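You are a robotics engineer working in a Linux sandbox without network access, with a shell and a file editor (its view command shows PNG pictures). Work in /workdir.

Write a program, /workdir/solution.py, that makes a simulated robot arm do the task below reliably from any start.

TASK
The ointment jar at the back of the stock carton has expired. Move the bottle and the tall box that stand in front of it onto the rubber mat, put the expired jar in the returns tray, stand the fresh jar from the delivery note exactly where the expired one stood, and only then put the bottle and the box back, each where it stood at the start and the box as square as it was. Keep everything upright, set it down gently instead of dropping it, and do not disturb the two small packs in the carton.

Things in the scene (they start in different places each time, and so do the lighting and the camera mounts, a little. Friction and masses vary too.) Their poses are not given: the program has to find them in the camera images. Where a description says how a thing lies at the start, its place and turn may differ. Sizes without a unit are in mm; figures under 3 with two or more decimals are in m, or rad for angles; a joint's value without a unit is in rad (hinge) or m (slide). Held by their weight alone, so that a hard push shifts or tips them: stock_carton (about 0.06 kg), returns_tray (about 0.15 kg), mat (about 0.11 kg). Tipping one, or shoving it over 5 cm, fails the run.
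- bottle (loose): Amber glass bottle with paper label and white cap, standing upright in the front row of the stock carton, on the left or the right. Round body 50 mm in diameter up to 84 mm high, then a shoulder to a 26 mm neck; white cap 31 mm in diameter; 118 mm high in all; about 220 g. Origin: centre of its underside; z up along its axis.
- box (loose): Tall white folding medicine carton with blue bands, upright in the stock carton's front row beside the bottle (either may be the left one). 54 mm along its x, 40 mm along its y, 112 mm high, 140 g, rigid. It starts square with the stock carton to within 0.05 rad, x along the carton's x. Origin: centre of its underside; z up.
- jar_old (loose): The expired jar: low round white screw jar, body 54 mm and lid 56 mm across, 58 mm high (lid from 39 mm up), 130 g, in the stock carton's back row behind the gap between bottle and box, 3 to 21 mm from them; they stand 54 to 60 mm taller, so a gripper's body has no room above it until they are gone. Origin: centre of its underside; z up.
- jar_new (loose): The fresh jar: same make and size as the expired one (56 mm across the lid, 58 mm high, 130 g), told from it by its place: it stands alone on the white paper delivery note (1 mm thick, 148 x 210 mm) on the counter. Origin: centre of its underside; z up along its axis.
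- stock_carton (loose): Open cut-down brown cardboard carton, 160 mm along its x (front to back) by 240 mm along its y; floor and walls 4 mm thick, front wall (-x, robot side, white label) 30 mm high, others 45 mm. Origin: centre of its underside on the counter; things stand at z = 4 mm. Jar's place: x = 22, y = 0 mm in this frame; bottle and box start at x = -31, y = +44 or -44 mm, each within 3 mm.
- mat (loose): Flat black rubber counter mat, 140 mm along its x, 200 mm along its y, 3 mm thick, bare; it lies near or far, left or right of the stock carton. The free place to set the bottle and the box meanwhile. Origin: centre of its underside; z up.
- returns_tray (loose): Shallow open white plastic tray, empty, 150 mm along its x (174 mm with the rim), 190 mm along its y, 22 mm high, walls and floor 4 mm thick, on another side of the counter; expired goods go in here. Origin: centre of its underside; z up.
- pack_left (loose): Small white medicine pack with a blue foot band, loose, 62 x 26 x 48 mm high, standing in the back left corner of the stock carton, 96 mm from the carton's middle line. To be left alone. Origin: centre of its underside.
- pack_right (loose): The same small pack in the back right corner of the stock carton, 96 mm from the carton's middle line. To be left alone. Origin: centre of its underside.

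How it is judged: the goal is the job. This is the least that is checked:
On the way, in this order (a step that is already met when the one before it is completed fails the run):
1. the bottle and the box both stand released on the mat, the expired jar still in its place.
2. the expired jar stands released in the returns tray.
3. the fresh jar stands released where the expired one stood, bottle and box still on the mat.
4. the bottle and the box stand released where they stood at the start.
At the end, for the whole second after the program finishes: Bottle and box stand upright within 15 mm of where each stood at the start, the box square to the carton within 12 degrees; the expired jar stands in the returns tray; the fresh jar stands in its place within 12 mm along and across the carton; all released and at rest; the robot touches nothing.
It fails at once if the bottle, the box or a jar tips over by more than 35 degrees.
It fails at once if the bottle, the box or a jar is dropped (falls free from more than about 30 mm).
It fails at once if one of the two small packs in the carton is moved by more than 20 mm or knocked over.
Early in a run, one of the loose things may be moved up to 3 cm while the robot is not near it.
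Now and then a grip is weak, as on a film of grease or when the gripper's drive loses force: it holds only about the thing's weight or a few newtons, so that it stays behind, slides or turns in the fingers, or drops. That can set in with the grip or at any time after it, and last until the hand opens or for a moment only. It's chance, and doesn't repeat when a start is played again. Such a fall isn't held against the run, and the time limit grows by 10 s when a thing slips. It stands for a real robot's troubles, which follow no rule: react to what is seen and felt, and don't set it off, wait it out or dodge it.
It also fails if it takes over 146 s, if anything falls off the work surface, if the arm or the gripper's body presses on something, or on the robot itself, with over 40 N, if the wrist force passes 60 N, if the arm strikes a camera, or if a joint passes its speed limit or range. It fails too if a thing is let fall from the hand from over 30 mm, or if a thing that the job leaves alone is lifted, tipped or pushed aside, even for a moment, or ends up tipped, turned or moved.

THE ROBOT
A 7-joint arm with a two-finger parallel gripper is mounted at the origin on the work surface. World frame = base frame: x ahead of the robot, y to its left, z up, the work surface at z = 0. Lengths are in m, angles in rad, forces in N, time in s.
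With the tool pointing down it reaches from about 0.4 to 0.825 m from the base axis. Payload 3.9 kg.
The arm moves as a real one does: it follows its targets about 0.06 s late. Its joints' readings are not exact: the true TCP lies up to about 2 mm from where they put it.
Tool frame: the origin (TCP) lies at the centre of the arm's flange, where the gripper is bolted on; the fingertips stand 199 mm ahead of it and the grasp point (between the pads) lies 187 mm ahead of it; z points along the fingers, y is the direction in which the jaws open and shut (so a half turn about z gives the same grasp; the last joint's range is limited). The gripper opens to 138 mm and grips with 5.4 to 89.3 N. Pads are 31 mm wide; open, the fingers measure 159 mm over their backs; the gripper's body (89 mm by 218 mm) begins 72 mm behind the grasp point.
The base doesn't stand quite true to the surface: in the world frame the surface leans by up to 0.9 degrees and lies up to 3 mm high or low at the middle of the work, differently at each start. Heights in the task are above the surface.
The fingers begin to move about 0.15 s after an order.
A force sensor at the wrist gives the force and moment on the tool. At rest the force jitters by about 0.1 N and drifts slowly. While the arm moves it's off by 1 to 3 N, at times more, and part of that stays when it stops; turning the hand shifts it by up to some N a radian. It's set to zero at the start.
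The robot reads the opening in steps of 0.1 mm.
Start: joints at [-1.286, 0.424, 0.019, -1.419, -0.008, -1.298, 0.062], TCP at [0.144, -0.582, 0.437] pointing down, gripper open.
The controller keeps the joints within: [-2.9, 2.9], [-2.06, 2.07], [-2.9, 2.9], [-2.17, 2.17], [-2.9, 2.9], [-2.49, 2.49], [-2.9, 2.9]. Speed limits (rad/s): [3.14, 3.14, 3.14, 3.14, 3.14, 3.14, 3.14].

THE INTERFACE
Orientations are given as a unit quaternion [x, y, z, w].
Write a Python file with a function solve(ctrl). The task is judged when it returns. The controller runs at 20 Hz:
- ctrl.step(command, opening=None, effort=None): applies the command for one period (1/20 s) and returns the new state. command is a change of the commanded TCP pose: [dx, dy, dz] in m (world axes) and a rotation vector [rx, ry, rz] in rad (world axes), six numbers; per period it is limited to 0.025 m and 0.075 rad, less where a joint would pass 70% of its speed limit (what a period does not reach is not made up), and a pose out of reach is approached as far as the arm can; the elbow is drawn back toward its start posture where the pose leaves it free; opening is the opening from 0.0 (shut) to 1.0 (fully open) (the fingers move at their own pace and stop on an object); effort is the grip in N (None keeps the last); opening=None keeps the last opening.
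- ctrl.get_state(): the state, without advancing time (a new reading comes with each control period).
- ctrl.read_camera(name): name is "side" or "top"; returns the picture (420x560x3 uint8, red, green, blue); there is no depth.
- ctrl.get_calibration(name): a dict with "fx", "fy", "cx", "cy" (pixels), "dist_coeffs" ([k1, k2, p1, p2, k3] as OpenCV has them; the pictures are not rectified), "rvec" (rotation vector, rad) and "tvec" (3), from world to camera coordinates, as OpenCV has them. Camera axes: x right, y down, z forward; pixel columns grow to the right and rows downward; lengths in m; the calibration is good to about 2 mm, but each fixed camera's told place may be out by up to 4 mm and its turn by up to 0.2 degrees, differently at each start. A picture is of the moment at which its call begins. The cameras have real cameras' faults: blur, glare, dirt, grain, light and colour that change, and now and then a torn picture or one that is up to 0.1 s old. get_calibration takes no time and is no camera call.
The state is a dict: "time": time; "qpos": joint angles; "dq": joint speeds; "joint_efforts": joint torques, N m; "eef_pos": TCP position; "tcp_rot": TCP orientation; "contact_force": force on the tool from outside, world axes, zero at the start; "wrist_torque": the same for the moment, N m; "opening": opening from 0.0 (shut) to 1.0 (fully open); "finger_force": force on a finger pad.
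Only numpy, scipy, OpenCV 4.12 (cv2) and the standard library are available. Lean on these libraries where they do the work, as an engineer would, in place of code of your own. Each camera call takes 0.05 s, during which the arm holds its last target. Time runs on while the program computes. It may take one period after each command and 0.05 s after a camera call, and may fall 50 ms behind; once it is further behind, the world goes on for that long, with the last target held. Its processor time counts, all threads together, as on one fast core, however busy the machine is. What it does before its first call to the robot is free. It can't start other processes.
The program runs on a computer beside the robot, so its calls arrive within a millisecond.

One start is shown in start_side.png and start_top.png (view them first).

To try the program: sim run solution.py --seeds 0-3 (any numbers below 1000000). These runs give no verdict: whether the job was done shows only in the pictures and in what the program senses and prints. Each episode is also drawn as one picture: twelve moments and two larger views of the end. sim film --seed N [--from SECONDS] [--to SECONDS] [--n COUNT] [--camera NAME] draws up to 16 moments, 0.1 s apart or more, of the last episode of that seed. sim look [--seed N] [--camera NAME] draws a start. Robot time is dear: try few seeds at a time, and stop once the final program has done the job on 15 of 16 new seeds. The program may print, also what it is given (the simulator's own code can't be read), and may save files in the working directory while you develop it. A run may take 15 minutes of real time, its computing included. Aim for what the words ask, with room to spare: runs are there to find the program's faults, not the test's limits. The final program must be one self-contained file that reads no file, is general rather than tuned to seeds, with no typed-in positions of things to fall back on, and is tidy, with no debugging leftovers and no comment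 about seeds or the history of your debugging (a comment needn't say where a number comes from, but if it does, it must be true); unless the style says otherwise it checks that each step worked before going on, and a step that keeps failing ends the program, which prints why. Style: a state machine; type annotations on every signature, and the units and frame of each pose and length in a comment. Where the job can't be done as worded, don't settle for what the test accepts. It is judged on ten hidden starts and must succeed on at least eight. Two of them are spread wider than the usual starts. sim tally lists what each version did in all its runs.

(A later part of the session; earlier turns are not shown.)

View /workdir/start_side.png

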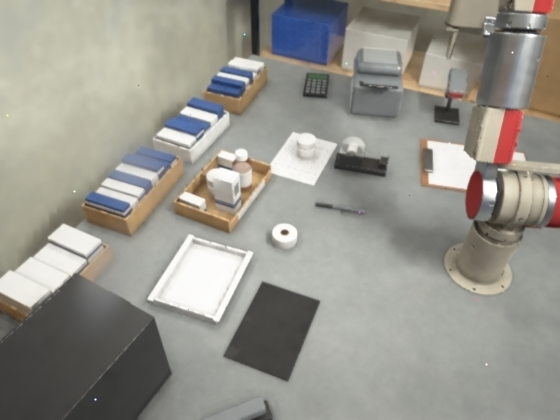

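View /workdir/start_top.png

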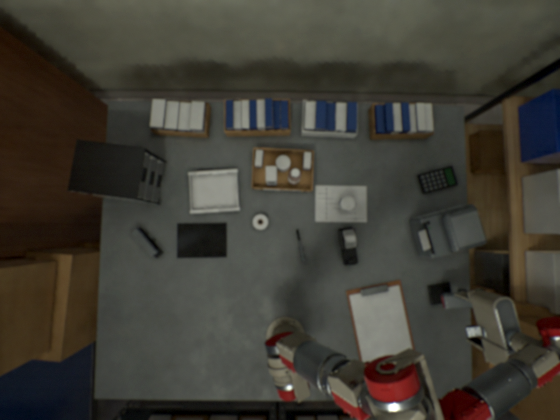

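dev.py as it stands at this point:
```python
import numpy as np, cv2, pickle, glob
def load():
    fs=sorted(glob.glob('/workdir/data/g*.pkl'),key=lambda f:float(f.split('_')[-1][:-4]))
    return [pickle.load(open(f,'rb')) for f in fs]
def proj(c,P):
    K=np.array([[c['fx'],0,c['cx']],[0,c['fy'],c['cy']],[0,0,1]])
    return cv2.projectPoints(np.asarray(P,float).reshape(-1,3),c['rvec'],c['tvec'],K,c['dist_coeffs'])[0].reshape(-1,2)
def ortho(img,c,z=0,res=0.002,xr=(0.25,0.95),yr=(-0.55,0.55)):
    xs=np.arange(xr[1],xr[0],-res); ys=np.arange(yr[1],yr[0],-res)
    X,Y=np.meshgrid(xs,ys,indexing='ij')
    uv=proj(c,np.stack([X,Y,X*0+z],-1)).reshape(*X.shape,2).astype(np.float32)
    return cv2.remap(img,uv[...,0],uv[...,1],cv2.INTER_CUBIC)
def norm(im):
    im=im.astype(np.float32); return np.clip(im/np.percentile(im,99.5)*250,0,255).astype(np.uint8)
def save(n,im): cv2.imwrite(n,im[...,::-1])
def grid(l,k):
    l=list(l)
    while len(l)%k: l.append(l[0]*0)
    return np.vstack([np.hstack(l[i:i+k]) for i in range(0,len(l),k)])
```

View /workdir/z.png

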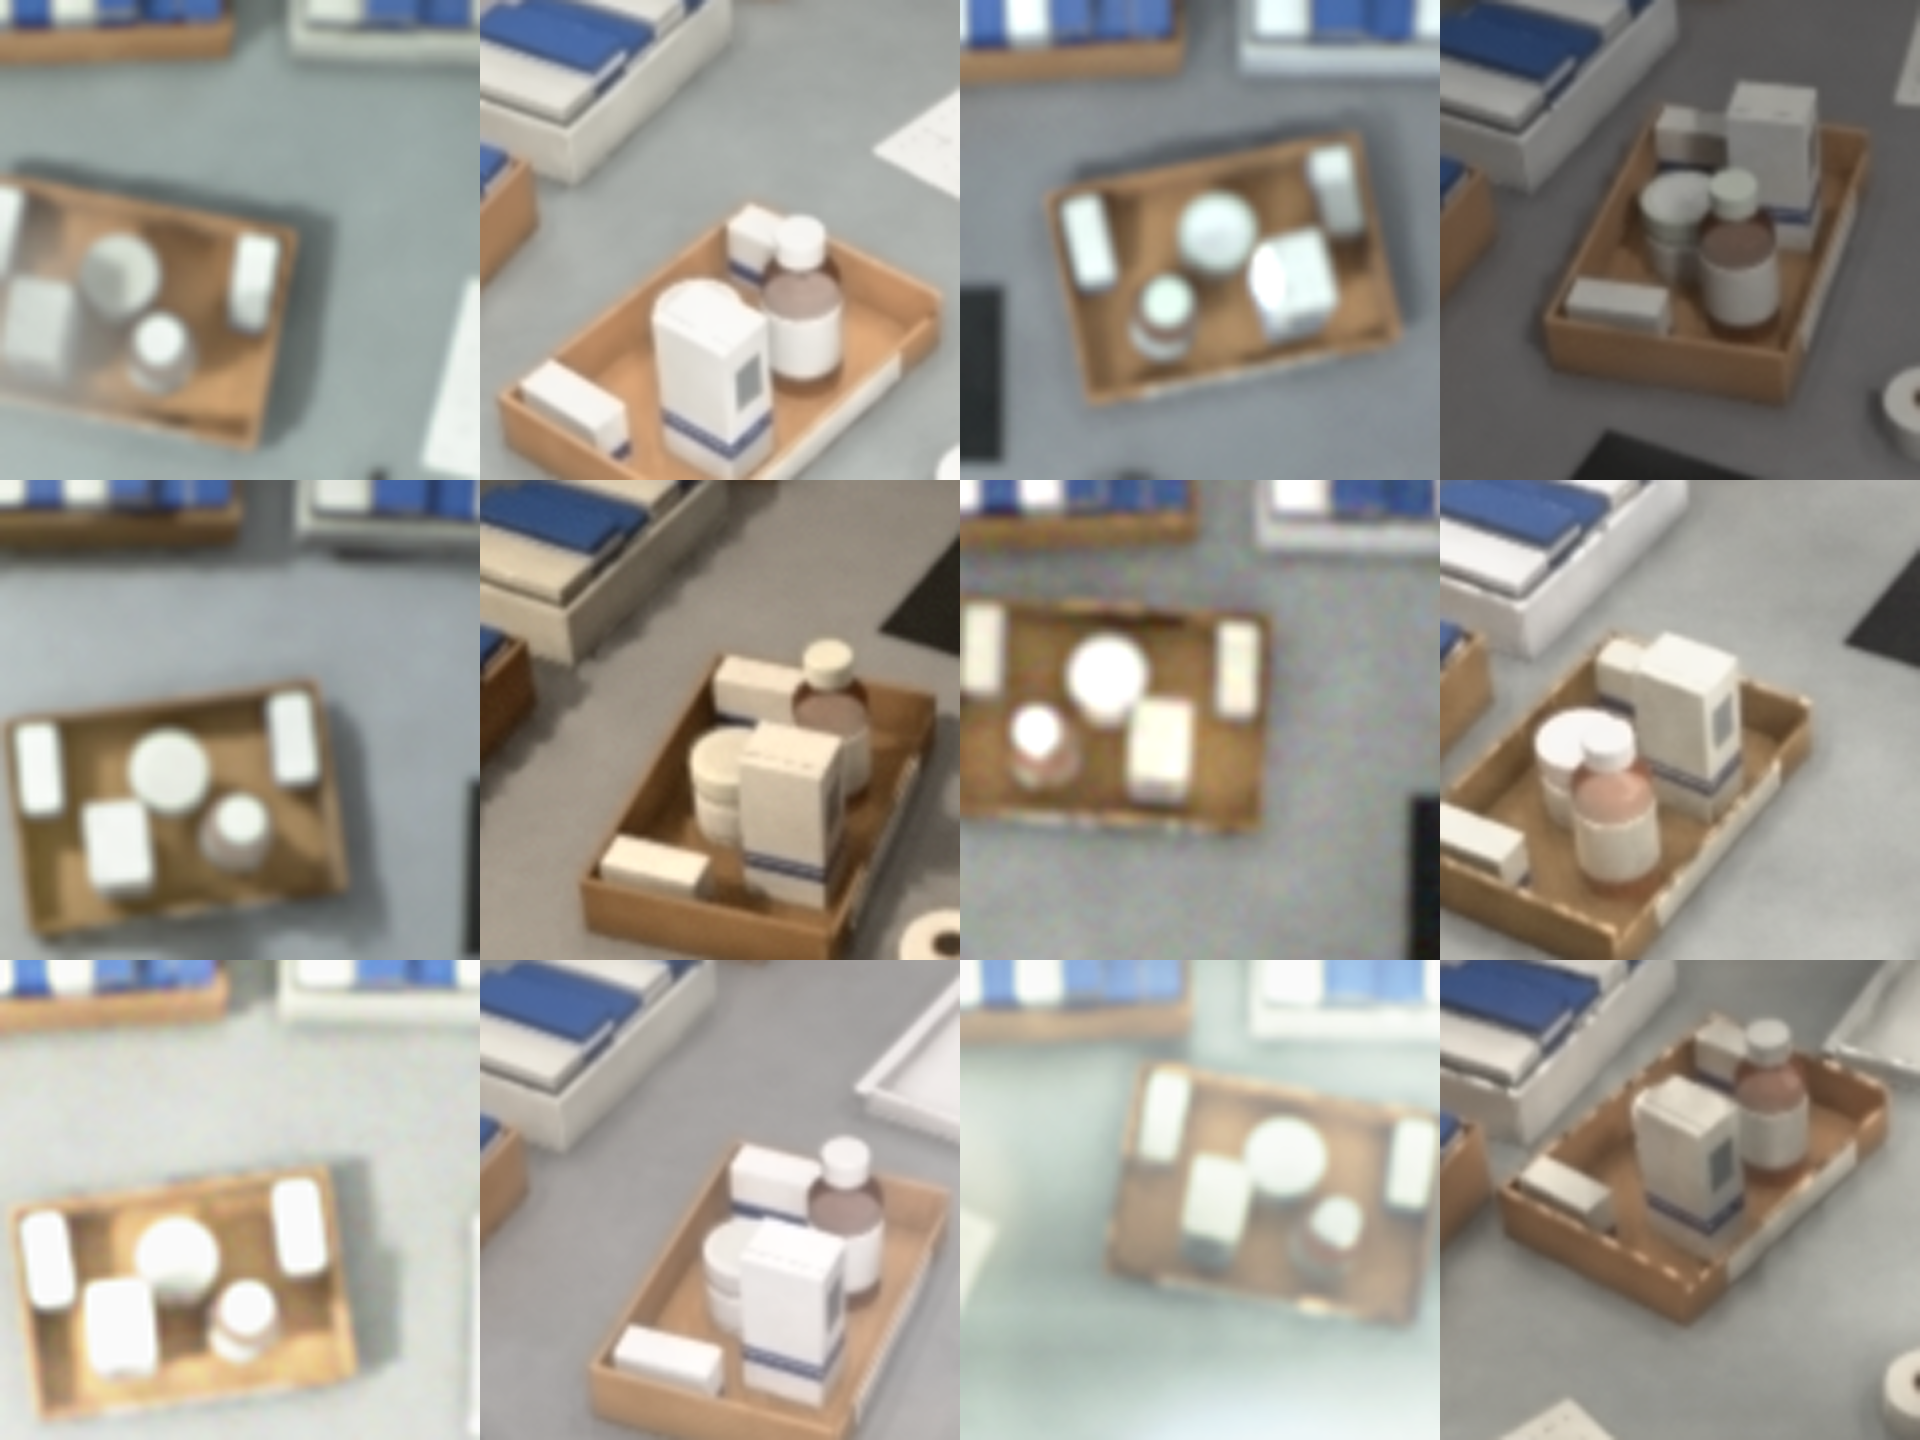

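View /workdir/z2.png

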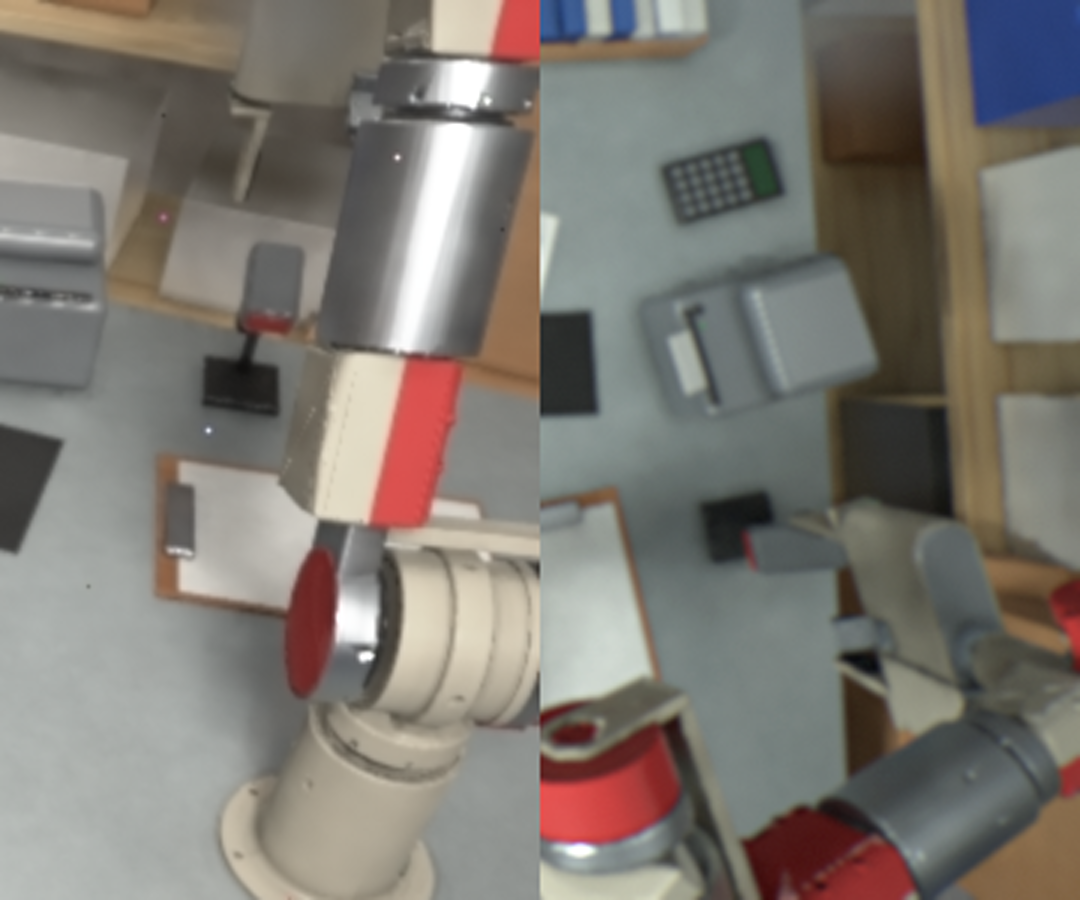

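```bash
cd /workdir; python3 -c "
from dev import *
D=load()
L=[]
for k,p in ((0,(.445,.29)),(2,(.32,.3)),(7,(.56,.245)),(8,(.365,.25))):
  d=D[k]
  for n in('top','side'):
    L.append(norm(ortho(np.median(d[n],0).astype(np.float32),d[n+'_cal'],0.022,0.0006,(p[0]-.14,p[0]+.1399),(p[1]-.14,p[1]+.1399)))[:460,:460])
for k,p in ((0,(.55,-.29)),(2,(.53,.3)),(5,(.51,.39)),(9,(.4,-.25)),(11,(.59,-.33)),(12,(.63,.26))):
  d=D[k]
  for n,h in(('top',35),('side',55)):
    im=np.mean(d[n],0); u,v=proj(d[n+'_cal'],[*p,.03])[0].astype(int)
    c=im[v-h:v+h,u-h:u+h]; lo=np.percentile(c,50)*.6; c=np.clip((c-lo)/(c.max()-lo)*255,0,255).astype(np.uint8)
    L.append(cv2.resize(c,(460,460),interpolation=cv2.INTER_CUBIC))
save('z.png',grid(L,4))
"
```

View /workdir/z.png

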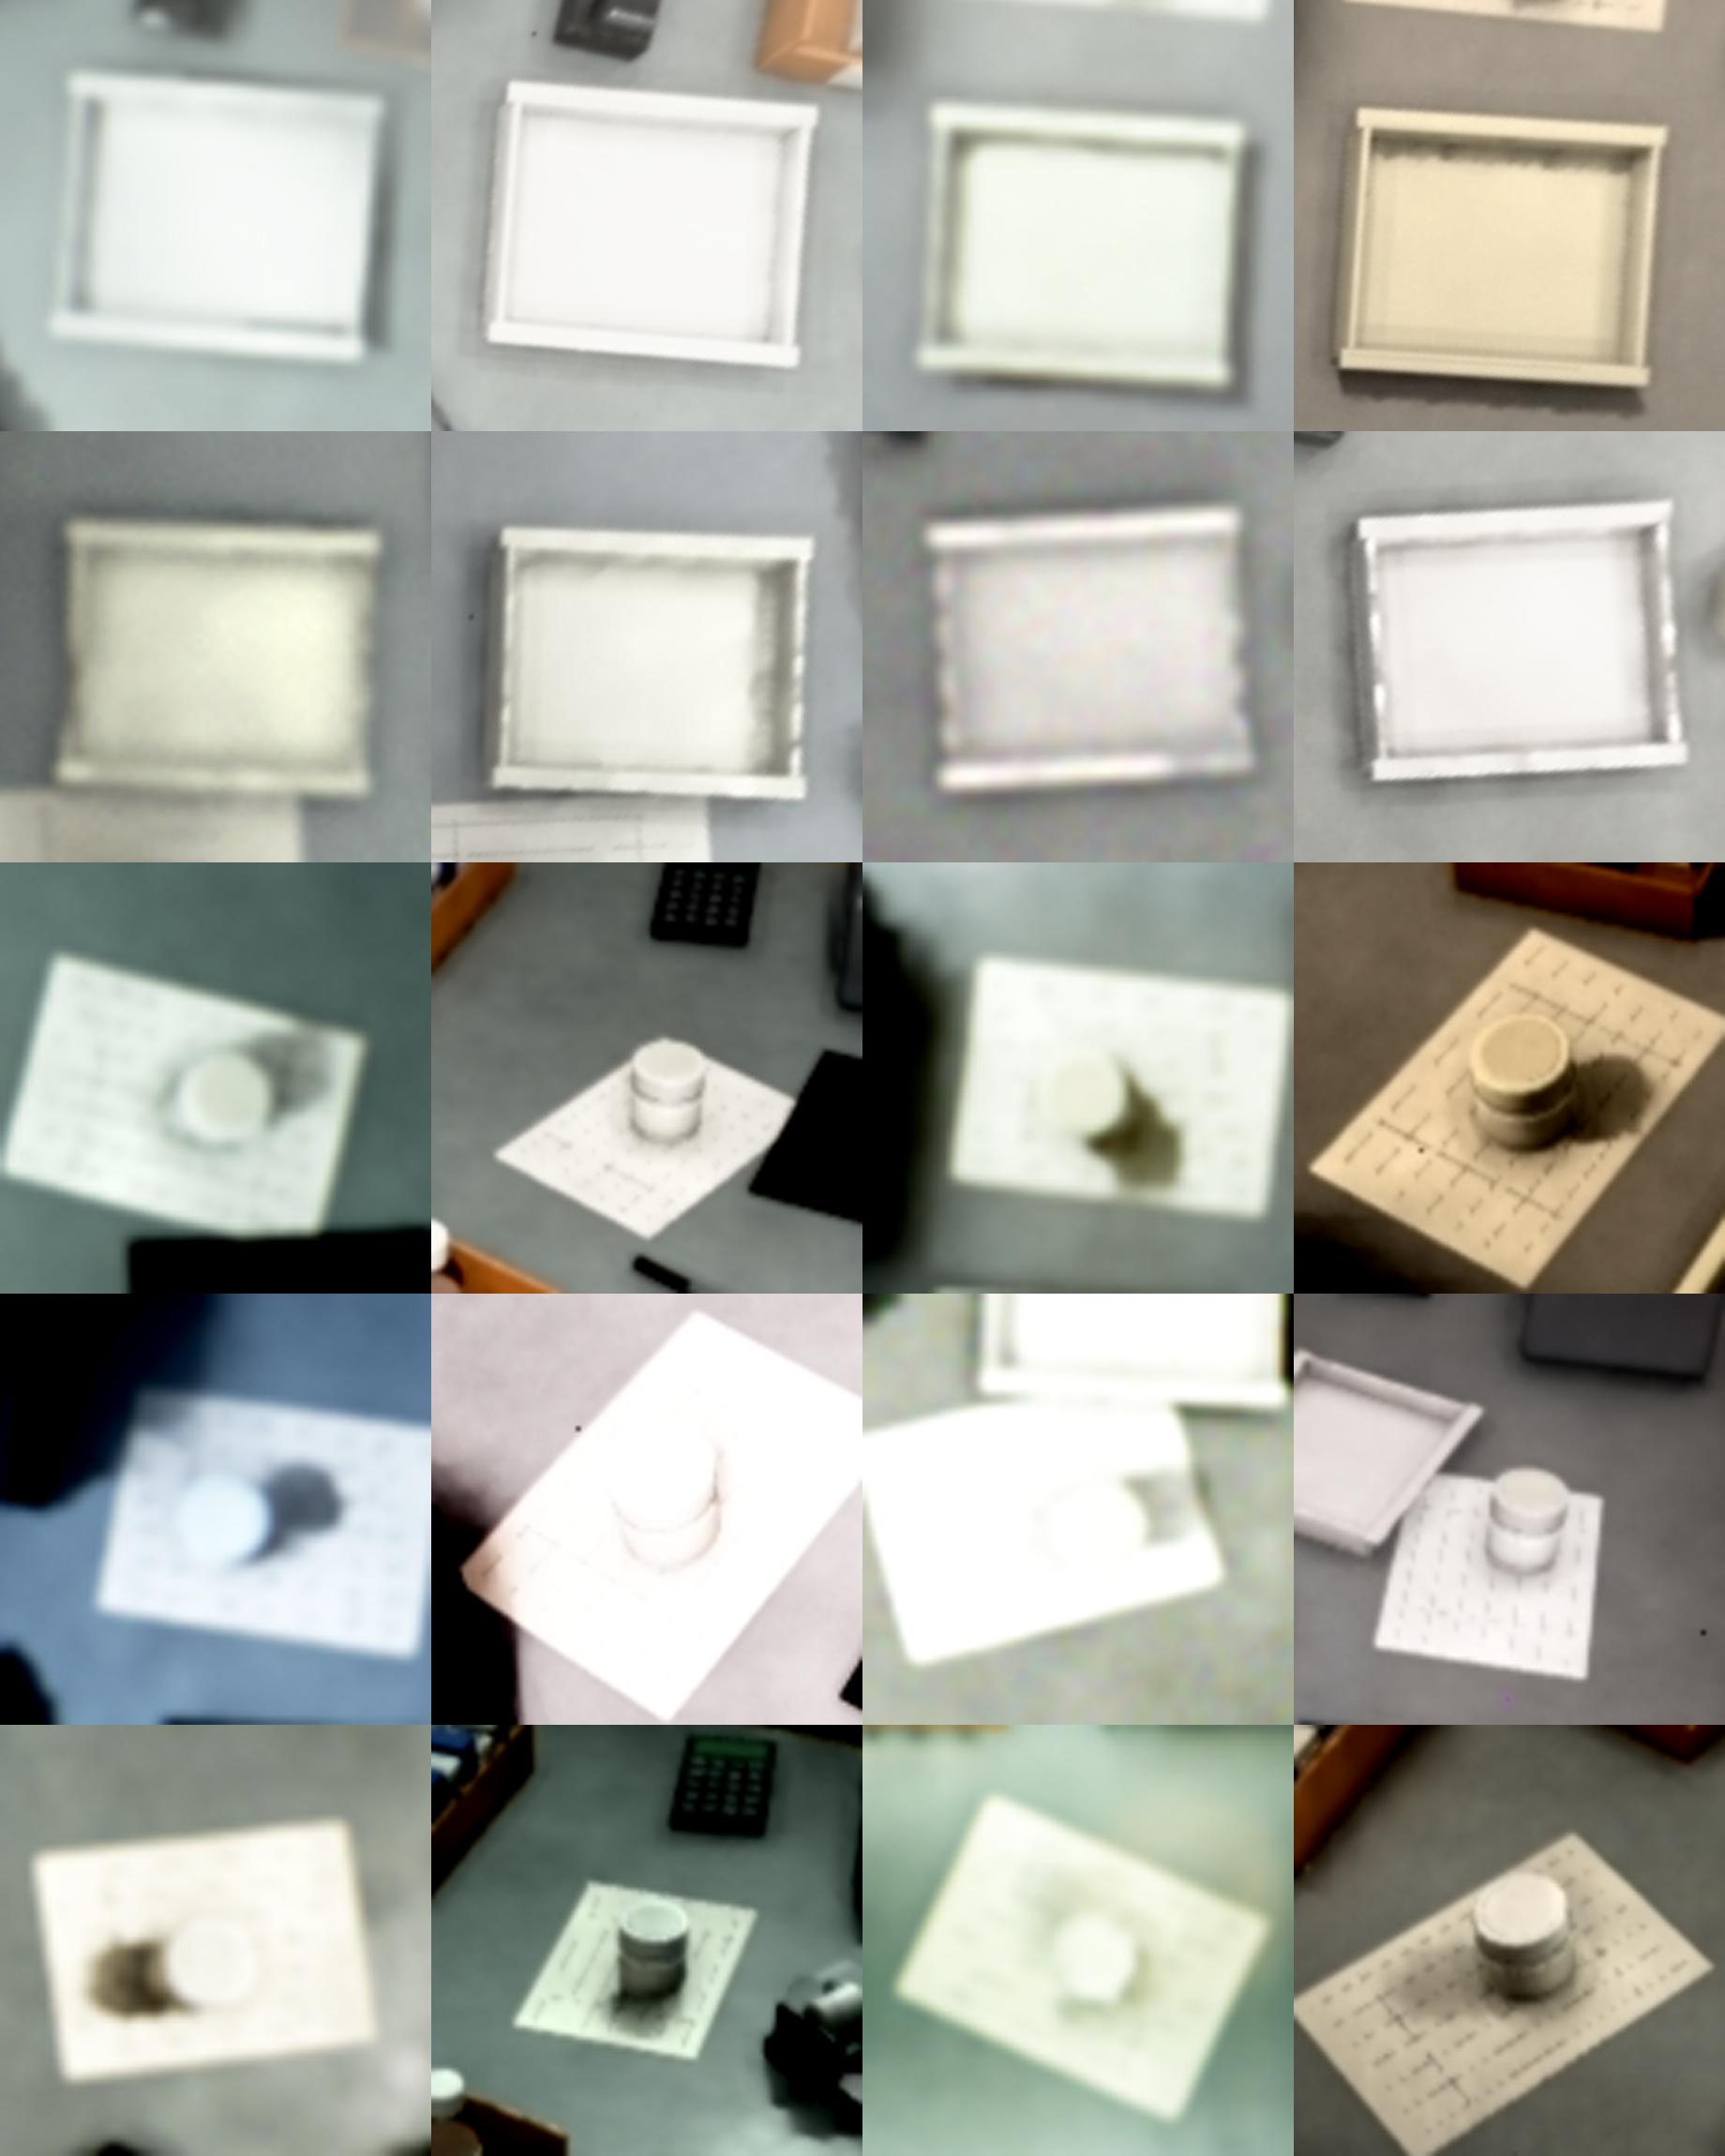

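```bash
cd /workdir; cat > vis.py <<'E'
from __future__ import annotations

import itertools
from dataclasses import dataclass, field
from enum import Enum, auto
from typing import Any, Callable, Iterable, NamedTuple, Sequence

import cv2
import numpy as np
from scipy.optimize import least_squares
from scipy.spatial.transform import Rotation

Array = np.ndarray
CAMERAS = ("top", "side")


def turn(yaw: float) -> Array:
    """3x3 rotation by yaw (rad) about the vertical."""
    c, s = np.cos(yaw), np.sin(yaw)
    return np.array([[c, -s, 0.0], [s, c, 0.0], [0.0, 0.0, 1.0]])


def slab(dx: float, dy: float, *heights: float) -> Array:
    return np.array([(sx * dx / 2, sy * dy / 2, z) for z in heights for sx in (-1, 1) for sy in (-1, 1)])


def drum(diameter: float, *heights: float) -> Array:
    a = np.linspace(0, 2 * np.pi, 24, endpoint=False)
    return np.array([(diameter / 2 * c, diameter / 2 * s, z) for z in heights for c, s in zip(np.cos(a), np.sin(a))])


class Part(NamedTuple):
    corners: Array
    cue: str = "any"
    sign: float = 1.0


@dataclass(frozen=True, eq=False)
class Shape:
    parts: tuple[Part, ...]
    size: tuple[float, float, float]
    round: bool = False
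    solid: bool = True


MAT = Shape((Part(slab(.140, .200, .003), "bright", -1),), (.140, .200, .003), solid=False)
NOTE = Shape((Part(slab(.148, .210, .001), "bright"),), (.148, .210, .001), solid=False)
TRAY = Shape((Part(slab(.174, .196, .022), "bright"), Part(slab(.142, .182, .022), "bright", -.5)), (.174, .196, .022), solid=False)
CARTON = Shape((Part(slab(.160, .240, 0, .045), "brown"),), (.160, .240, .045), solid=False)
PACK = Shape((Part(slab(.062, .026, 0, .048)), Part(slab(.062, .026, .048))), (.062, .026, .048))
BOX = Shape((Part(slab(.054, .040, 0, .112)), Part(slab(.054, .040, .112))), (.054, .040, .112))
JAR = Shape((Part(drum(.054, 0, .039)), Part(drum(.056, .039, .058)), Part(drum(.056, .058))), (.056, .056, .058), round=True)
BOTTLE = Shape((Part(drum(.050, .014, .064)), Part(np.vstack([drum(.050, .064, .084), drum(.026, .098)])), Part(drum(.031, .102, .118))), (.050, .050, .118), round=True)


@dataclass(frozen=True, eq=False)
class Body:
    shape: Shape
    pos: Array
    yaw: float = 0.0
    score: float = 0.0

    def world(self, local: Sequence[float] | Array) -> Array:
        return np.asarray(local) @ turn(self.yaw).T + self.pos

    def local(self, point: Array) -> Array:
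        return (point - self.pos) @ turn(self.yaw)


class Camera:
    def __init__(self, cal: dict[str, Any]) -> None:
        self.focal = np.array([cal["fx"], cal["fy"]])
        self.centre = np.array([cal["cx"], cal["cy"]])
        self.radial = np.asarray(cal["dist_coeffs"])[[0, 1, 4]]
        self.rot = cv2.Rodrigues(np.asarray(cal["rvec"], float))[0]
        self.pos = -self.rot.T @ np.asarray(cal["tvec"], float)

    def project(self, points: Array) -> Array:
        p = (points - self.pos).astype(np.float32) @ self.rot.T.astype(np.float32)
        x, y = p[..., 0] / p[..., 2], p[..., 1] / p[..., 2]
        r2 = x * x + y * y
        k1, k2, k3 = map(float, self.radial)
        gain = 1 + r2 * (k1 + r2 * (k2 + r2 * k3))
        return np.stack([x * gain * float(self.focal[0]) + float(self.centre[0]), y * gain * float(self.focal[1]) + float(self.centre[1])], -1)


def edge_fields(image: Array) -> dict[str, Array]:
    smooth = cv2.GaussianBlur(image, (0, 0), 0.6)
    luma = cv2.transform(smooth, np.array([[.3, .4, .3]], np.float32))
    brown = (smooth[..., 0] - smooth[..., 2]) / (luma + 0.15 * float(luma.mean()))
    fields = {}
    for cue, plane in (("bright", luma), ("brown", cv2.GaussianBlur(brown, (0, 0), 0.7))):
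        gx, gy = cv2.Scharr(plane, -1, 1, 0), cv2.Scharr(plane, -1, 0, 1)
        size = cv2.magnitude(gx, gy)
        level = cv2.GaussianBlur(size, (0, 0), 3) + float(np.median(size[::4, ::4])) * (1 if cue == "bright" else 3) + 1e-6
        gain = 1 / (level + 0.3 * size)
        fields[cue] = cv2.merge([gx * gain, gy * gain])
        if cue == "bright":
            gain /= size + 1e-6
            fields["any"] = cv2.merge([(gx * gx - gy * gy) * gain, 2 * gx * gy * gain])
    return fields


class View:
    def __init__(self, camera: Camera, frames: Sequence[Array]) -> None:
        self.camera = camera
        stack = np.array(frames, np.float32)
        means = stack[:, ::4, ::4].mean(axis=(1, 2), keepdims=True)
        stack *= means.mean(axis=0) / means
        self.image = (stack.sum(axis=0) - stack.max(axis=0) - stack.min(axis=0)) / (len(stack) - 2)
        self.fields = edge_fields(self.image)

    def outline(self, body: Body, others: Iterable[Body] = ()) -> list[tuple[Part, Array, Array]]:
        cam = self.camera
        cover = np.zeros(self.image.shape[:2], np.uint8)
        def hide(corners: Array) -> None:
            cv2.fillConvexPoly(cover, np.rint(cv2.convexHull(cam.project(corners))).astype(np.int32), 1)
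        reach = np.linalg.norm((body.pos - cam.pos)[:2])
        for other in others:
            if other.shape.solid and (not body.shape.solid or np.linalg.norm((other.pos - cam.pos)[:2]) < reach):
                for part in other.shape.parts:
                    hide(other.world(part.corners))
        result = []
        for part in reversed(body.shape.parts):
            corners = body.world(part.corners)
            ring = corners[cv2.convexHull(cam.project(corners), returnPoints=False)[:, 0]]
            ring = np.vstack([ring, ring[:1]])
            pix = cam.project(ring)
            arc = np.r_[0, np.cumsum(np.linalg.norm(np.diff(pix, axis=0), axis=1))]
            at = np.arange(0.5, arc[-1], 1.5 if body.shape.solid else 3.0)
            points = np.column_stack([np.interp(at, arc, ring[:, k]) for k in range(3)])
            along = np.diff(pix, axis=0)[np.searchsorted(arc, at) - 1]
            inward = np.arctan2(along[:, 0], -along[:, 1]) * (2 if part.cue == "any" else 1)
            expect = part.sign * np.column_stack([np.cos(inward), np.sin(inward)])
            seen = cv2.remap(cover, cam.project(points[None]), None, cv2.INTER_NEAREST, borderValue=1)[0] == 0
            if seen.any():
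                result.append((part, points[seen], expect[seen].astype(np.float32)))
            if body.shape.solid and np.ptp(part.corners[:, 2]) > 0:
                hide(corners)
        return result

    def match(self, body: Body, shifts: Array, others: Iterable[Body] = ()) -> tuple[Array, float]:
        total, count = np.zeros(len(shifts)), 0.0
        for part, points, expect in self.outline(body, others):
            found = cv2.remap(self.fields[part.cue], self.camera.project(points + shifts[:, None]), None, cv2.INTER_LINEAR)
            total += found.reshape(len(shifts), -1) @ expect.ravel()
            count += len(points) * abs(part.sign)
        return total, count


def fit(views: Sequence[View], guess: Body, radius: float, swing: float = 0.0, others: Sequence[Body] = ()) -> Body:
    best = guess
    step = 0.003
    yaw_step = 2 * step / max(guess.shape.size[:2])
    for _ in range(3):
        ticks = np.arange(-np.ceil(radius / step), np.ceil(radius / step) + 1) * step
        shifts = np.array([(x, y, 0.0) for x in ticks for y in ticks if np.hypot(x, y) < radius + step])
        turns = 0 if guess.shape.round else int(np.ceil(swing / yaw_step))
        tried = []
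        for yaw in best.yaw + np.arange(-turns, turns + 1) * yaw_step:
            sums = [view.match(Body(best.shape, best.pos, yaw), shifts, others) for view in views]
            score = sum(total for total, _ in sums) / max(sum(count for _, count in sums), 1.0)
            tried.append(Body(best.shape, best.pos + shifts[score.argmax()], yaw, float(score.max())))
        best = max(tried, key=lambda b: b.score)
        radius, swing = step, min(swing, yaw_step * 0.39)
        step, yaw_step = step * 0.4, yaw_step * 0.4
    return best


CELL = 0.004
GRID_X, GRID_Y = np.arange(0.10, 0.95, CELL), np.arange(-0.70, 0.70, CELL)


def candidates(views: Sequence[View], shape: Shape, swing: float, keep: int = 4) -> list[Body]:
    part = shape.parts[0]
    gx, gy = np.meshgrid(GRID_X, GRID_Y)
    plane = np.dstack([gx, gy, np.full_like(gx, shape.size[2])])
    edges = sum(edge_fields(cv2.remap(v.image, v.camera.project(plane), None, cv2.INTER_LINEAR, borderMode=cv2.BORDER_REPLICATE))[part.cue] for v in views)
    half = int(np.hypot(*shape.size[:2]) / 2 / CELL) + 4
    kx, ky = np.meshgrid(*[np.arange(-half, half + 1) * CELL] * 2)
    yaws = np.arange(-swing, swing + 1e-6, 0.07)
    scores = []
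    for yaw in yaws:
        c, s = np.cos(yaw), np.sin(yaw)
        depth = np.minimum(shape.size[0] / 2 - abs(c * kx + s * ky), shape.size[1] / 2 - abs(c * ky - s * kx))
        dy, dx = np.gradient(np.tanh(depth / CELL) * part.sign)
        scores.append(cv2.filter2D(edges[..., 0], -1, dx, borderType=cv2.BORDER_CONSTANT) + cv2.filter2D(edges[..., 1], -1, dy, borderType=cv2.BORDER_CONSTANT))
    score, which = np.max(scores, axis=0), np.argmax(scores, axis=0)
    score[(np.hypot(gx, gy) < 0.33) | (np.hypot(gx, gy) > 0.88)] = -np.inf
    found = []
    for _ in range(keep):
        cell = np.unravel_index(score.argmax(), score.shape)
        found.append(fit(views, Body(shape, np.array([gx[cell], gy[cell], 0.0]), yaws[which[cell]]), 0.009, 0.04))
        score[np.hypot(gx - gx[cell], gy - gy[cell]) < 0.06] = -np.inf
    return sorted(found, key=lambda b: -b.score)
E
cat > t1.py <<'E'
from dev import *
from vis import *
import time
cv2.setNumThreads(1)
np.set_printoptions(precision=3,suppress=True,linewidth=200)
for k,d in enumerate(load()):
    t=time.time()
    V=[View(Camera(d[n+'_cal']),d[n]) for n in CAMERAS]
    t1=time.time()
    for nm,s,sw in (('mat',MAT,.56),('tray',TRAY,.56),('note',NOTE,1.54),('cart',CARTON,.56)):
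        c=candidates(V,s,sw,3)
        a,b=[fit([v],c[0],.012,.02) for v in V]
        print(k,nm,' | '.join(f"{b.pos[:2]} {b.yaw:.2f} s={b.score:.2f}" for b in c),'  d',((b.pos-a.pos)[:2]*1000).round(1),f"{b.yaw-a.yaw:.3f} {a.score:.2f} {b.score:.2f}")
    print(t1-t,time.time()-t1)
E
python3 t1.py
```

```text
0 mat [ 0.381 -0.332] 0.03 s=1.14 | [ 0.191 -0.556] 0.16 s=0.59 | [ 0.379 -0.286] 0.04 s=0.51   d [-6.5  6. ] 0.000 1.20 1.28
0 tray [0.444 0.291] -0.08 s=0.74 | [0.449 0.344] -0.10 s=0.35 | [ 0.536 -0.244] -0.27 s=0.25   d [-3.7 -3.6] 0.000 0.84 0.79
0 note [ 0.537 -0.271] -0.26 s=1.11 | [0.459 0.268] -0.07 s=0.67 | [ 0.559 -0.178] -0.22 s=0.59   d [-6.5  3.2] 0.000 1.20 1.24
0 cart [0.611 0.075] -0.20 s=0.83 | [0.742 0.103] 0.04 s=0.35 | [0.603 0.013] -0.13 s=0.34   d [-10.1  -1. ] -0.010 0.94 0.88
4.235469818115234 5.303437232971191
1 mat [0.57  0.233] -0.02 s=1.24 | [0.571 0.282] -0.03 s=0.56 | [0.57  0.166] 0.01 s=0.52   d [ 1.  -3.7] 0.005 1.21 1.29
1 tray [ 0.355 -0.347] 0.01 s=0.69 | [ 0.561 -0.346] 0.22 s=0.35 | [ 0.428 -0.349] -0.08 s=0.26   d [ 2.4 -7.8] 0.000 0.86 0.73
1 note [ 0.556 -0.376] 0.23 s=1.24 | [ 0.37 -0.38] 0.01 s=0.71 | [ 0.571 -0.442] 0.23 s=0.63   d [ 1.2 -5.5] 0.005 1.23 1.32
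1 cart [ 0.645 -0.032] 0.18 s=0.89 | [0.637 0.014] 0.19 s=0.49 | [ 0.655 -0.081] 0.20 s=0.46   d [ 1.7 -5.9] -0.008 1.05 0.82
0.06797599792480469 3.645737648010254
2 mat [ 0.555 -0.29 ] -0.03 s=1.25 | [ 0.552 -0.34 ] -0.05 s=0.55 | [ 0.556 -0.201] -0.02 s=0.48   d [-1.9  4.1] 0.005 1.22 1.33
2 tray [0.303 0.306] -0.07 s=0.69 | [0.511 0.303] -0.10 s=0.35 | [ 0.7   -0.213] 0.04 s=0.20   d [-1.9  4.7] -0.007 0.82 0.69
2 note [0.532 0.285] -0.10 s=1.26 | [ 0.709 -0.207] -0.11 s=0.53 | [ 0.702 -0.294] -0.02 s=0.52   d [-0.5  1.8] -0.005 1.14 1.34
2 cart [0.598 0.031] 0.15 s=0.88 | [0.296 0.31 ] -0.06 s=0.34 | [ 0.607 -0.035] 0.18 s=0.34   d [-0.7  0. ] -0.025 0.96 0.84
0.06609725952148438 4.151489973068237
3 mat [ 0.683 -0.207] -0.08 s=1.16 | [0.881 0.04 ] -0.01 s=0.58 | [ 0.688 -0.146] -0.10 s=0.49   d [-1.   9.5] 0.000 1.21 1.31
3 tray [ 0.464 -0.343] -0.06 s=0.63 | [0.695 0.326] -0.13 s=0.29 | [0.423 0.182] -0.57 s=0.22   d [ 1. 12.] 0.000 0.89 0.68
3 note [0.421 0.177] -0.57 s=1.21 | [ 0.456 -0.354] -0.06 s=0.81 | [0.462 0.243] -0.56 s=0.69   d [1.7 3.7] -0.007 1.18 1.28
3 cart [0.671 0.09 ] -0.17 s=0.84 | [0.661 0.029] -0.12 s=0.38 | [0.749 0.127] 0.03 s=0.34   d [1.7 3. ] -0.008 0.84 0.86
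0.06910347938537598 3.3679018020629883
4 mat [ 0.57  -0.369] -0.05 s=1.16 | [0.867 0.159] 0.03 s=0.49 | [ 0.628 -0.122] 0.17 s=0.46   d [3.8 6.2] 0.010 1.20 1.25
4 tray [0.522 0.226] 0.00 s=0.70 | [ 0.497 -0.15 ] 0.18 s=0.37 | [ 0.409 -0.371] -0.02 s=0.23   d [1.7 2.8] 0.010 0.80 0.67
4 note [ 0.487 -0.154] 0.17 s=1.14 | [0.54  0.205] 0.00 s=0.66 | [ 0.712 -0.405] -0.06 s=0.56   d [4.8 2. ] 0.011 1.19 1.21
4 cart [ 0.677 -0.039] -0.17 s=0.75 | [0.738 0.103] 0.08 s=0.32 | [0.519 0.246] -0.01 s=0.29   d [-4.1  5.3] 0.045 0.98 0.69
0.060491323471069336 3.517043113708496
5 mat [0.304 0.337] -0.07 s=1.33 | [0.334 0.59 ] 0.46 s=0.58 | [0.298 0.271] -0.09 s=0.49   d [ 0.7 -2.3] 0.000 1.25 1.38
5 tray [ 0.516 -0.31 ] -0.05 s=0.70 | [0.515 0.362] -0.16 s=0.33 | [0.464 0.432] 0.58 s=0.18   d [1.4 9.5] -0.005 0.87 0.67
5 note [0.51 0.36] -0.16 s=1.11 | [ 0.532 -0.324] -0.04 s=0.69 | [0.451 0.367] -0.09 s=0.61   d [ 2.2 -3. ] 0.000 1.17 1.11
5 cart [ 0.614 -0.069] -0.10 s=0.92 | [ 0.617 -0.026] -0.10 s=0.48 | [ 0.608 -0.142] -0.06 s=0.37   d [-2.5  2. ] -0.010 1.11 0.80
0.0813143253326416 3.8704347610473633
6 mat [0.6   0.311] 0.05 s=1.26 | [0.602 0.26 ] 0.03 s=0.55 | [0.837 0.149] 0.05 s=0.52   d [ 4.7 -0.5] -0.012 1.22 1.35
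6 tray [ 0.414 -0.276] -0.04 s=0.69 | [0.415 0.197] -0.25 s=0.33 | [0.436 0.302] 0.07 s=0.25   d [2.9 6.5] -0.005 0.76 0.74
6 note [0.434 0.185] -0.23 s=1.16 | [0.664 0.132] 1.50 s=0.64 | [0.452 0.266] -0.20 s=0.53   d [3.  1.2] -0.005 1.23 1.17
6 cart [ 0.683 -0.069] -0.10 s=0.78 | [ 0.403 -0.252] -0.01 s=0.33 | [0.878 0.167] 0.11 s=0.23   d [10.  -1.8] -0.010 0.96 0.70
0.08394002914428711 3.9733948707580566
7 mat [ 0.484 -0.215] -0.02 s=1.24 | [ 0.483 -0.276] -0.03 s=0.55 | [0.7   0.011] 0.14 s=0.51   d [-2.4 -2.3] 0.005 1.20 1.32
7 tray [0.553 0.243] -0.04 s=0.68 | [ 0.104 -0.36 ] 0.25 s=0.35 | [0.706 0.211] -0.07 s=0.30   d [-1.8 -1.8] 0.007 0.62 0.74
7 note [0.397 0.296] 0.04 s=0.95 | [0.571 0.222] -0.03 s=0.69 | [0.514 0.254] 1.42 s=0.43   d [-3.5 -3. ] -0.033 0.82 1.08
7 cart [ 0.666 -0.043] 0.12 s=0.92 | [ 0.671 -0.09 ] 0.12 s=0.40 | [0.402 0.315] 0.05 s=0.31   d [-1.9 -5.3] 0.004 0.99 0.92
0.07648611068725586 3.8391783237457275
8 mat [ 0.544 -0.275] -0.01 s=1.23 | [ 0.545 -0.23 ] -0.03 s=0.62 | [ 0.542 -0.327] -0.04 s=0.48   d [1.2 0.7] 0.005 1.18 1.28
8 tray [0.37  0.244] 0.06 s=0.75 | [ 0.378 -0.189] 0.16 s=0.29 | [ 0.692 -0.31 ] -0.01 s=0.25   d [ 4.7 -0.5] 0.005 0.80 0.82
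8 note [ 0.401 -0.212] 0.22 s=1.11 | [0.386 0.225] 0.07 s=0.61 | [ 0.401 -0.268] 0.01 s=0.43   d [ 3. -1.] 0.000 1.09 1.16
8 cart [0.671 0.054] -0.06 s=0.82 | [0.74  0.094] 0.06 s=0.32 | [ 0.12  -0.312] 0.15 s=0.31   d [ 0.7 -1.2] -0.008 0.82 0.82
0.05843639373779297 3.844848155975342
9 mat [0.472 0.299] 0.07 s=1.06 | [ 0.188 -0.557] 0.25 s=0.53 | [0.868 0.048] 0.01 s=0.53   d [-7.4  9. ] 0.002 1.24 1.29
9 tray [ 0.556 -0.289] -0.07 s=0.43 | [ 0.407 -0.186] 0.23 s=0.36 | [0.629 0.305] 0.18 s=0.20   d [-4.8 12.7] 0.012 0.73 0.60
9 note [ 0.399 -0.219] 0.22 s=0.91 | [ 0.573 -0.299] -0.07 s=0.83 | [ 0.122 -0.364] 0.21 s=0.61   d [-1.   7.3] 0.027 0.88 1.07
9 cart [0.587 0.071] 0.13 s=0.53 | [0.595 0.014] 0.11 s=0.51 | [0.886 0.007] -0.04 s=0.38   d [-4.8 -3. ] 0.043 0.54 0.56
0.07942628860473633 4.146769046783447
10 mat [ 0.327 -0.257] 0.05 s=1.19 | [ 0.384 -0.568] 0.18 s=0.51 | [ 0.329 -0.309] 0.06 s=0.51   d [-0.7  7.3] 0.000 1.20 1.30
10 tray [0.629 0.329] -0.03 s=0.71 | [0.428 0.374] 0.08 s=0.33 | [0.687 0.326] -0.08 s=0.30   d [-1.9  4.4] 0.010 0.84 0.70
10 note [0.448 0.362] 0.06 s=1.23 | [0.648 0.325] -0.03 s=0.75 | [0.451 0.314] 0.06 s=0.70   d [-1.   2.3] 0.005 1.12 1.30
10 cart [ 0.646 -0.11 ] -0.15 s=0.87 | [ 0.65  -0.066] -0.17 s=0.45 | [0.45  0.373] 0.05 s=0.24   d [-5.4  8.9] -0.002 1.05 0.84
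0.07249283790588379 3.9073002338409424
11 mat [0.277 0.347] -0.06 s=1.25 | [0.275 0.3  ] -0.05 s=0.58 | [0.623 0.109] -0.15 s=0.51   d [-1.8  3.5] 0.007 1.20 1.32
11 tray [0.537 0.371] 0.00 s=0.78 | [0.696 0.322] 0.01 s=0.41 | [ 0.574 -0.308] 0.13 s=0.35   d [0.  4.2] -0.005 0.91 0.79
11 note [ 0.598 -0.333] 0.12 s=1.11 | [0.533 0.403] 0.01 s=0.61 | [0.727 0.305] 0.02 s=0.56   d [ 6.5 -5.3] 0.007 1.17 1.29
11 cart [0.636 0.04 ] -0.13 s=0.91 | [ 0.628 -0.026] -0.10 s=0.36 | [ 0.584 -0.306] 0.18 s=0.20   d [ 3.5 -2. ] -0.004 0.99 0.86
0.07192277908325195 3.942086696624756
12 mat [ 0.408 -0.169] -0.06 s=1.09 | [ 0.411 -0.115] -0.07 s=0.49 | [0.86  0.155] 0.00 s=0.47   d [5.5 3.2] -0.007 0.99 1.33
12 tray [ 0.568 -0.327] 0.00 s=0.50 | [0.638 0.273] -0.44 s=0.27 | [0.464 0.428] -0.64 s=0.19   d [8.8 1. ] 0.000 0.52 0.77
12 note [0.635 0.271] -0.44 s=1.13 | [0.656 0.314] -0.44 s=0.61 | [0.716 0.237] -0.33 s=0.43   d [7.7 2.8] -0.005 1.13 1.33
12 cart [ 0.673 -0.075] -0.20 s=0.90 | [ 0.555 -0.261] 0.09 s=0.36 | [0.874 0.17 ] 0.12 s=0.23   d [4.3 1. ] 0.004 1.01 0.85
0.07621264457702637 5.175002574920654
13 mat [ 0.61  -0.196] -0.07 s=1.16 | [0.585 0.505] -0.10 s=0.51 | [0.871 0.042] 0.00 s=0.51   d [-6.   3.7] 0.000 1.20 1.27
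13 tray [0.386 0.197] 0.05 s=0.72 | [0.435 0.2  ] 0.04 s=0.34 | [ 0.487 -0.155] 0.35 s=0.30   d [-2.5 -3. ] 0.012 0.79 0.74
13 note [ 0.473 -0.163] 0.35 s=0.95 | [0.401 0.175] 0.06 s=0.71 | [ 0.457 -0.117] 0.32 s=0.53   d [-2.8 -0.5] 0.011 0.97 0.97
13 cart [0.626 0.137] -0.10 s=0.82 | [0.743 0.082] 0.08 s=0.26 | [ 0.473 -0.137] 0.36 s=0.24   d [-5.8 -1.2] 0.000 0.82 0.87
0.06343817710876465 3.511190176010132
```

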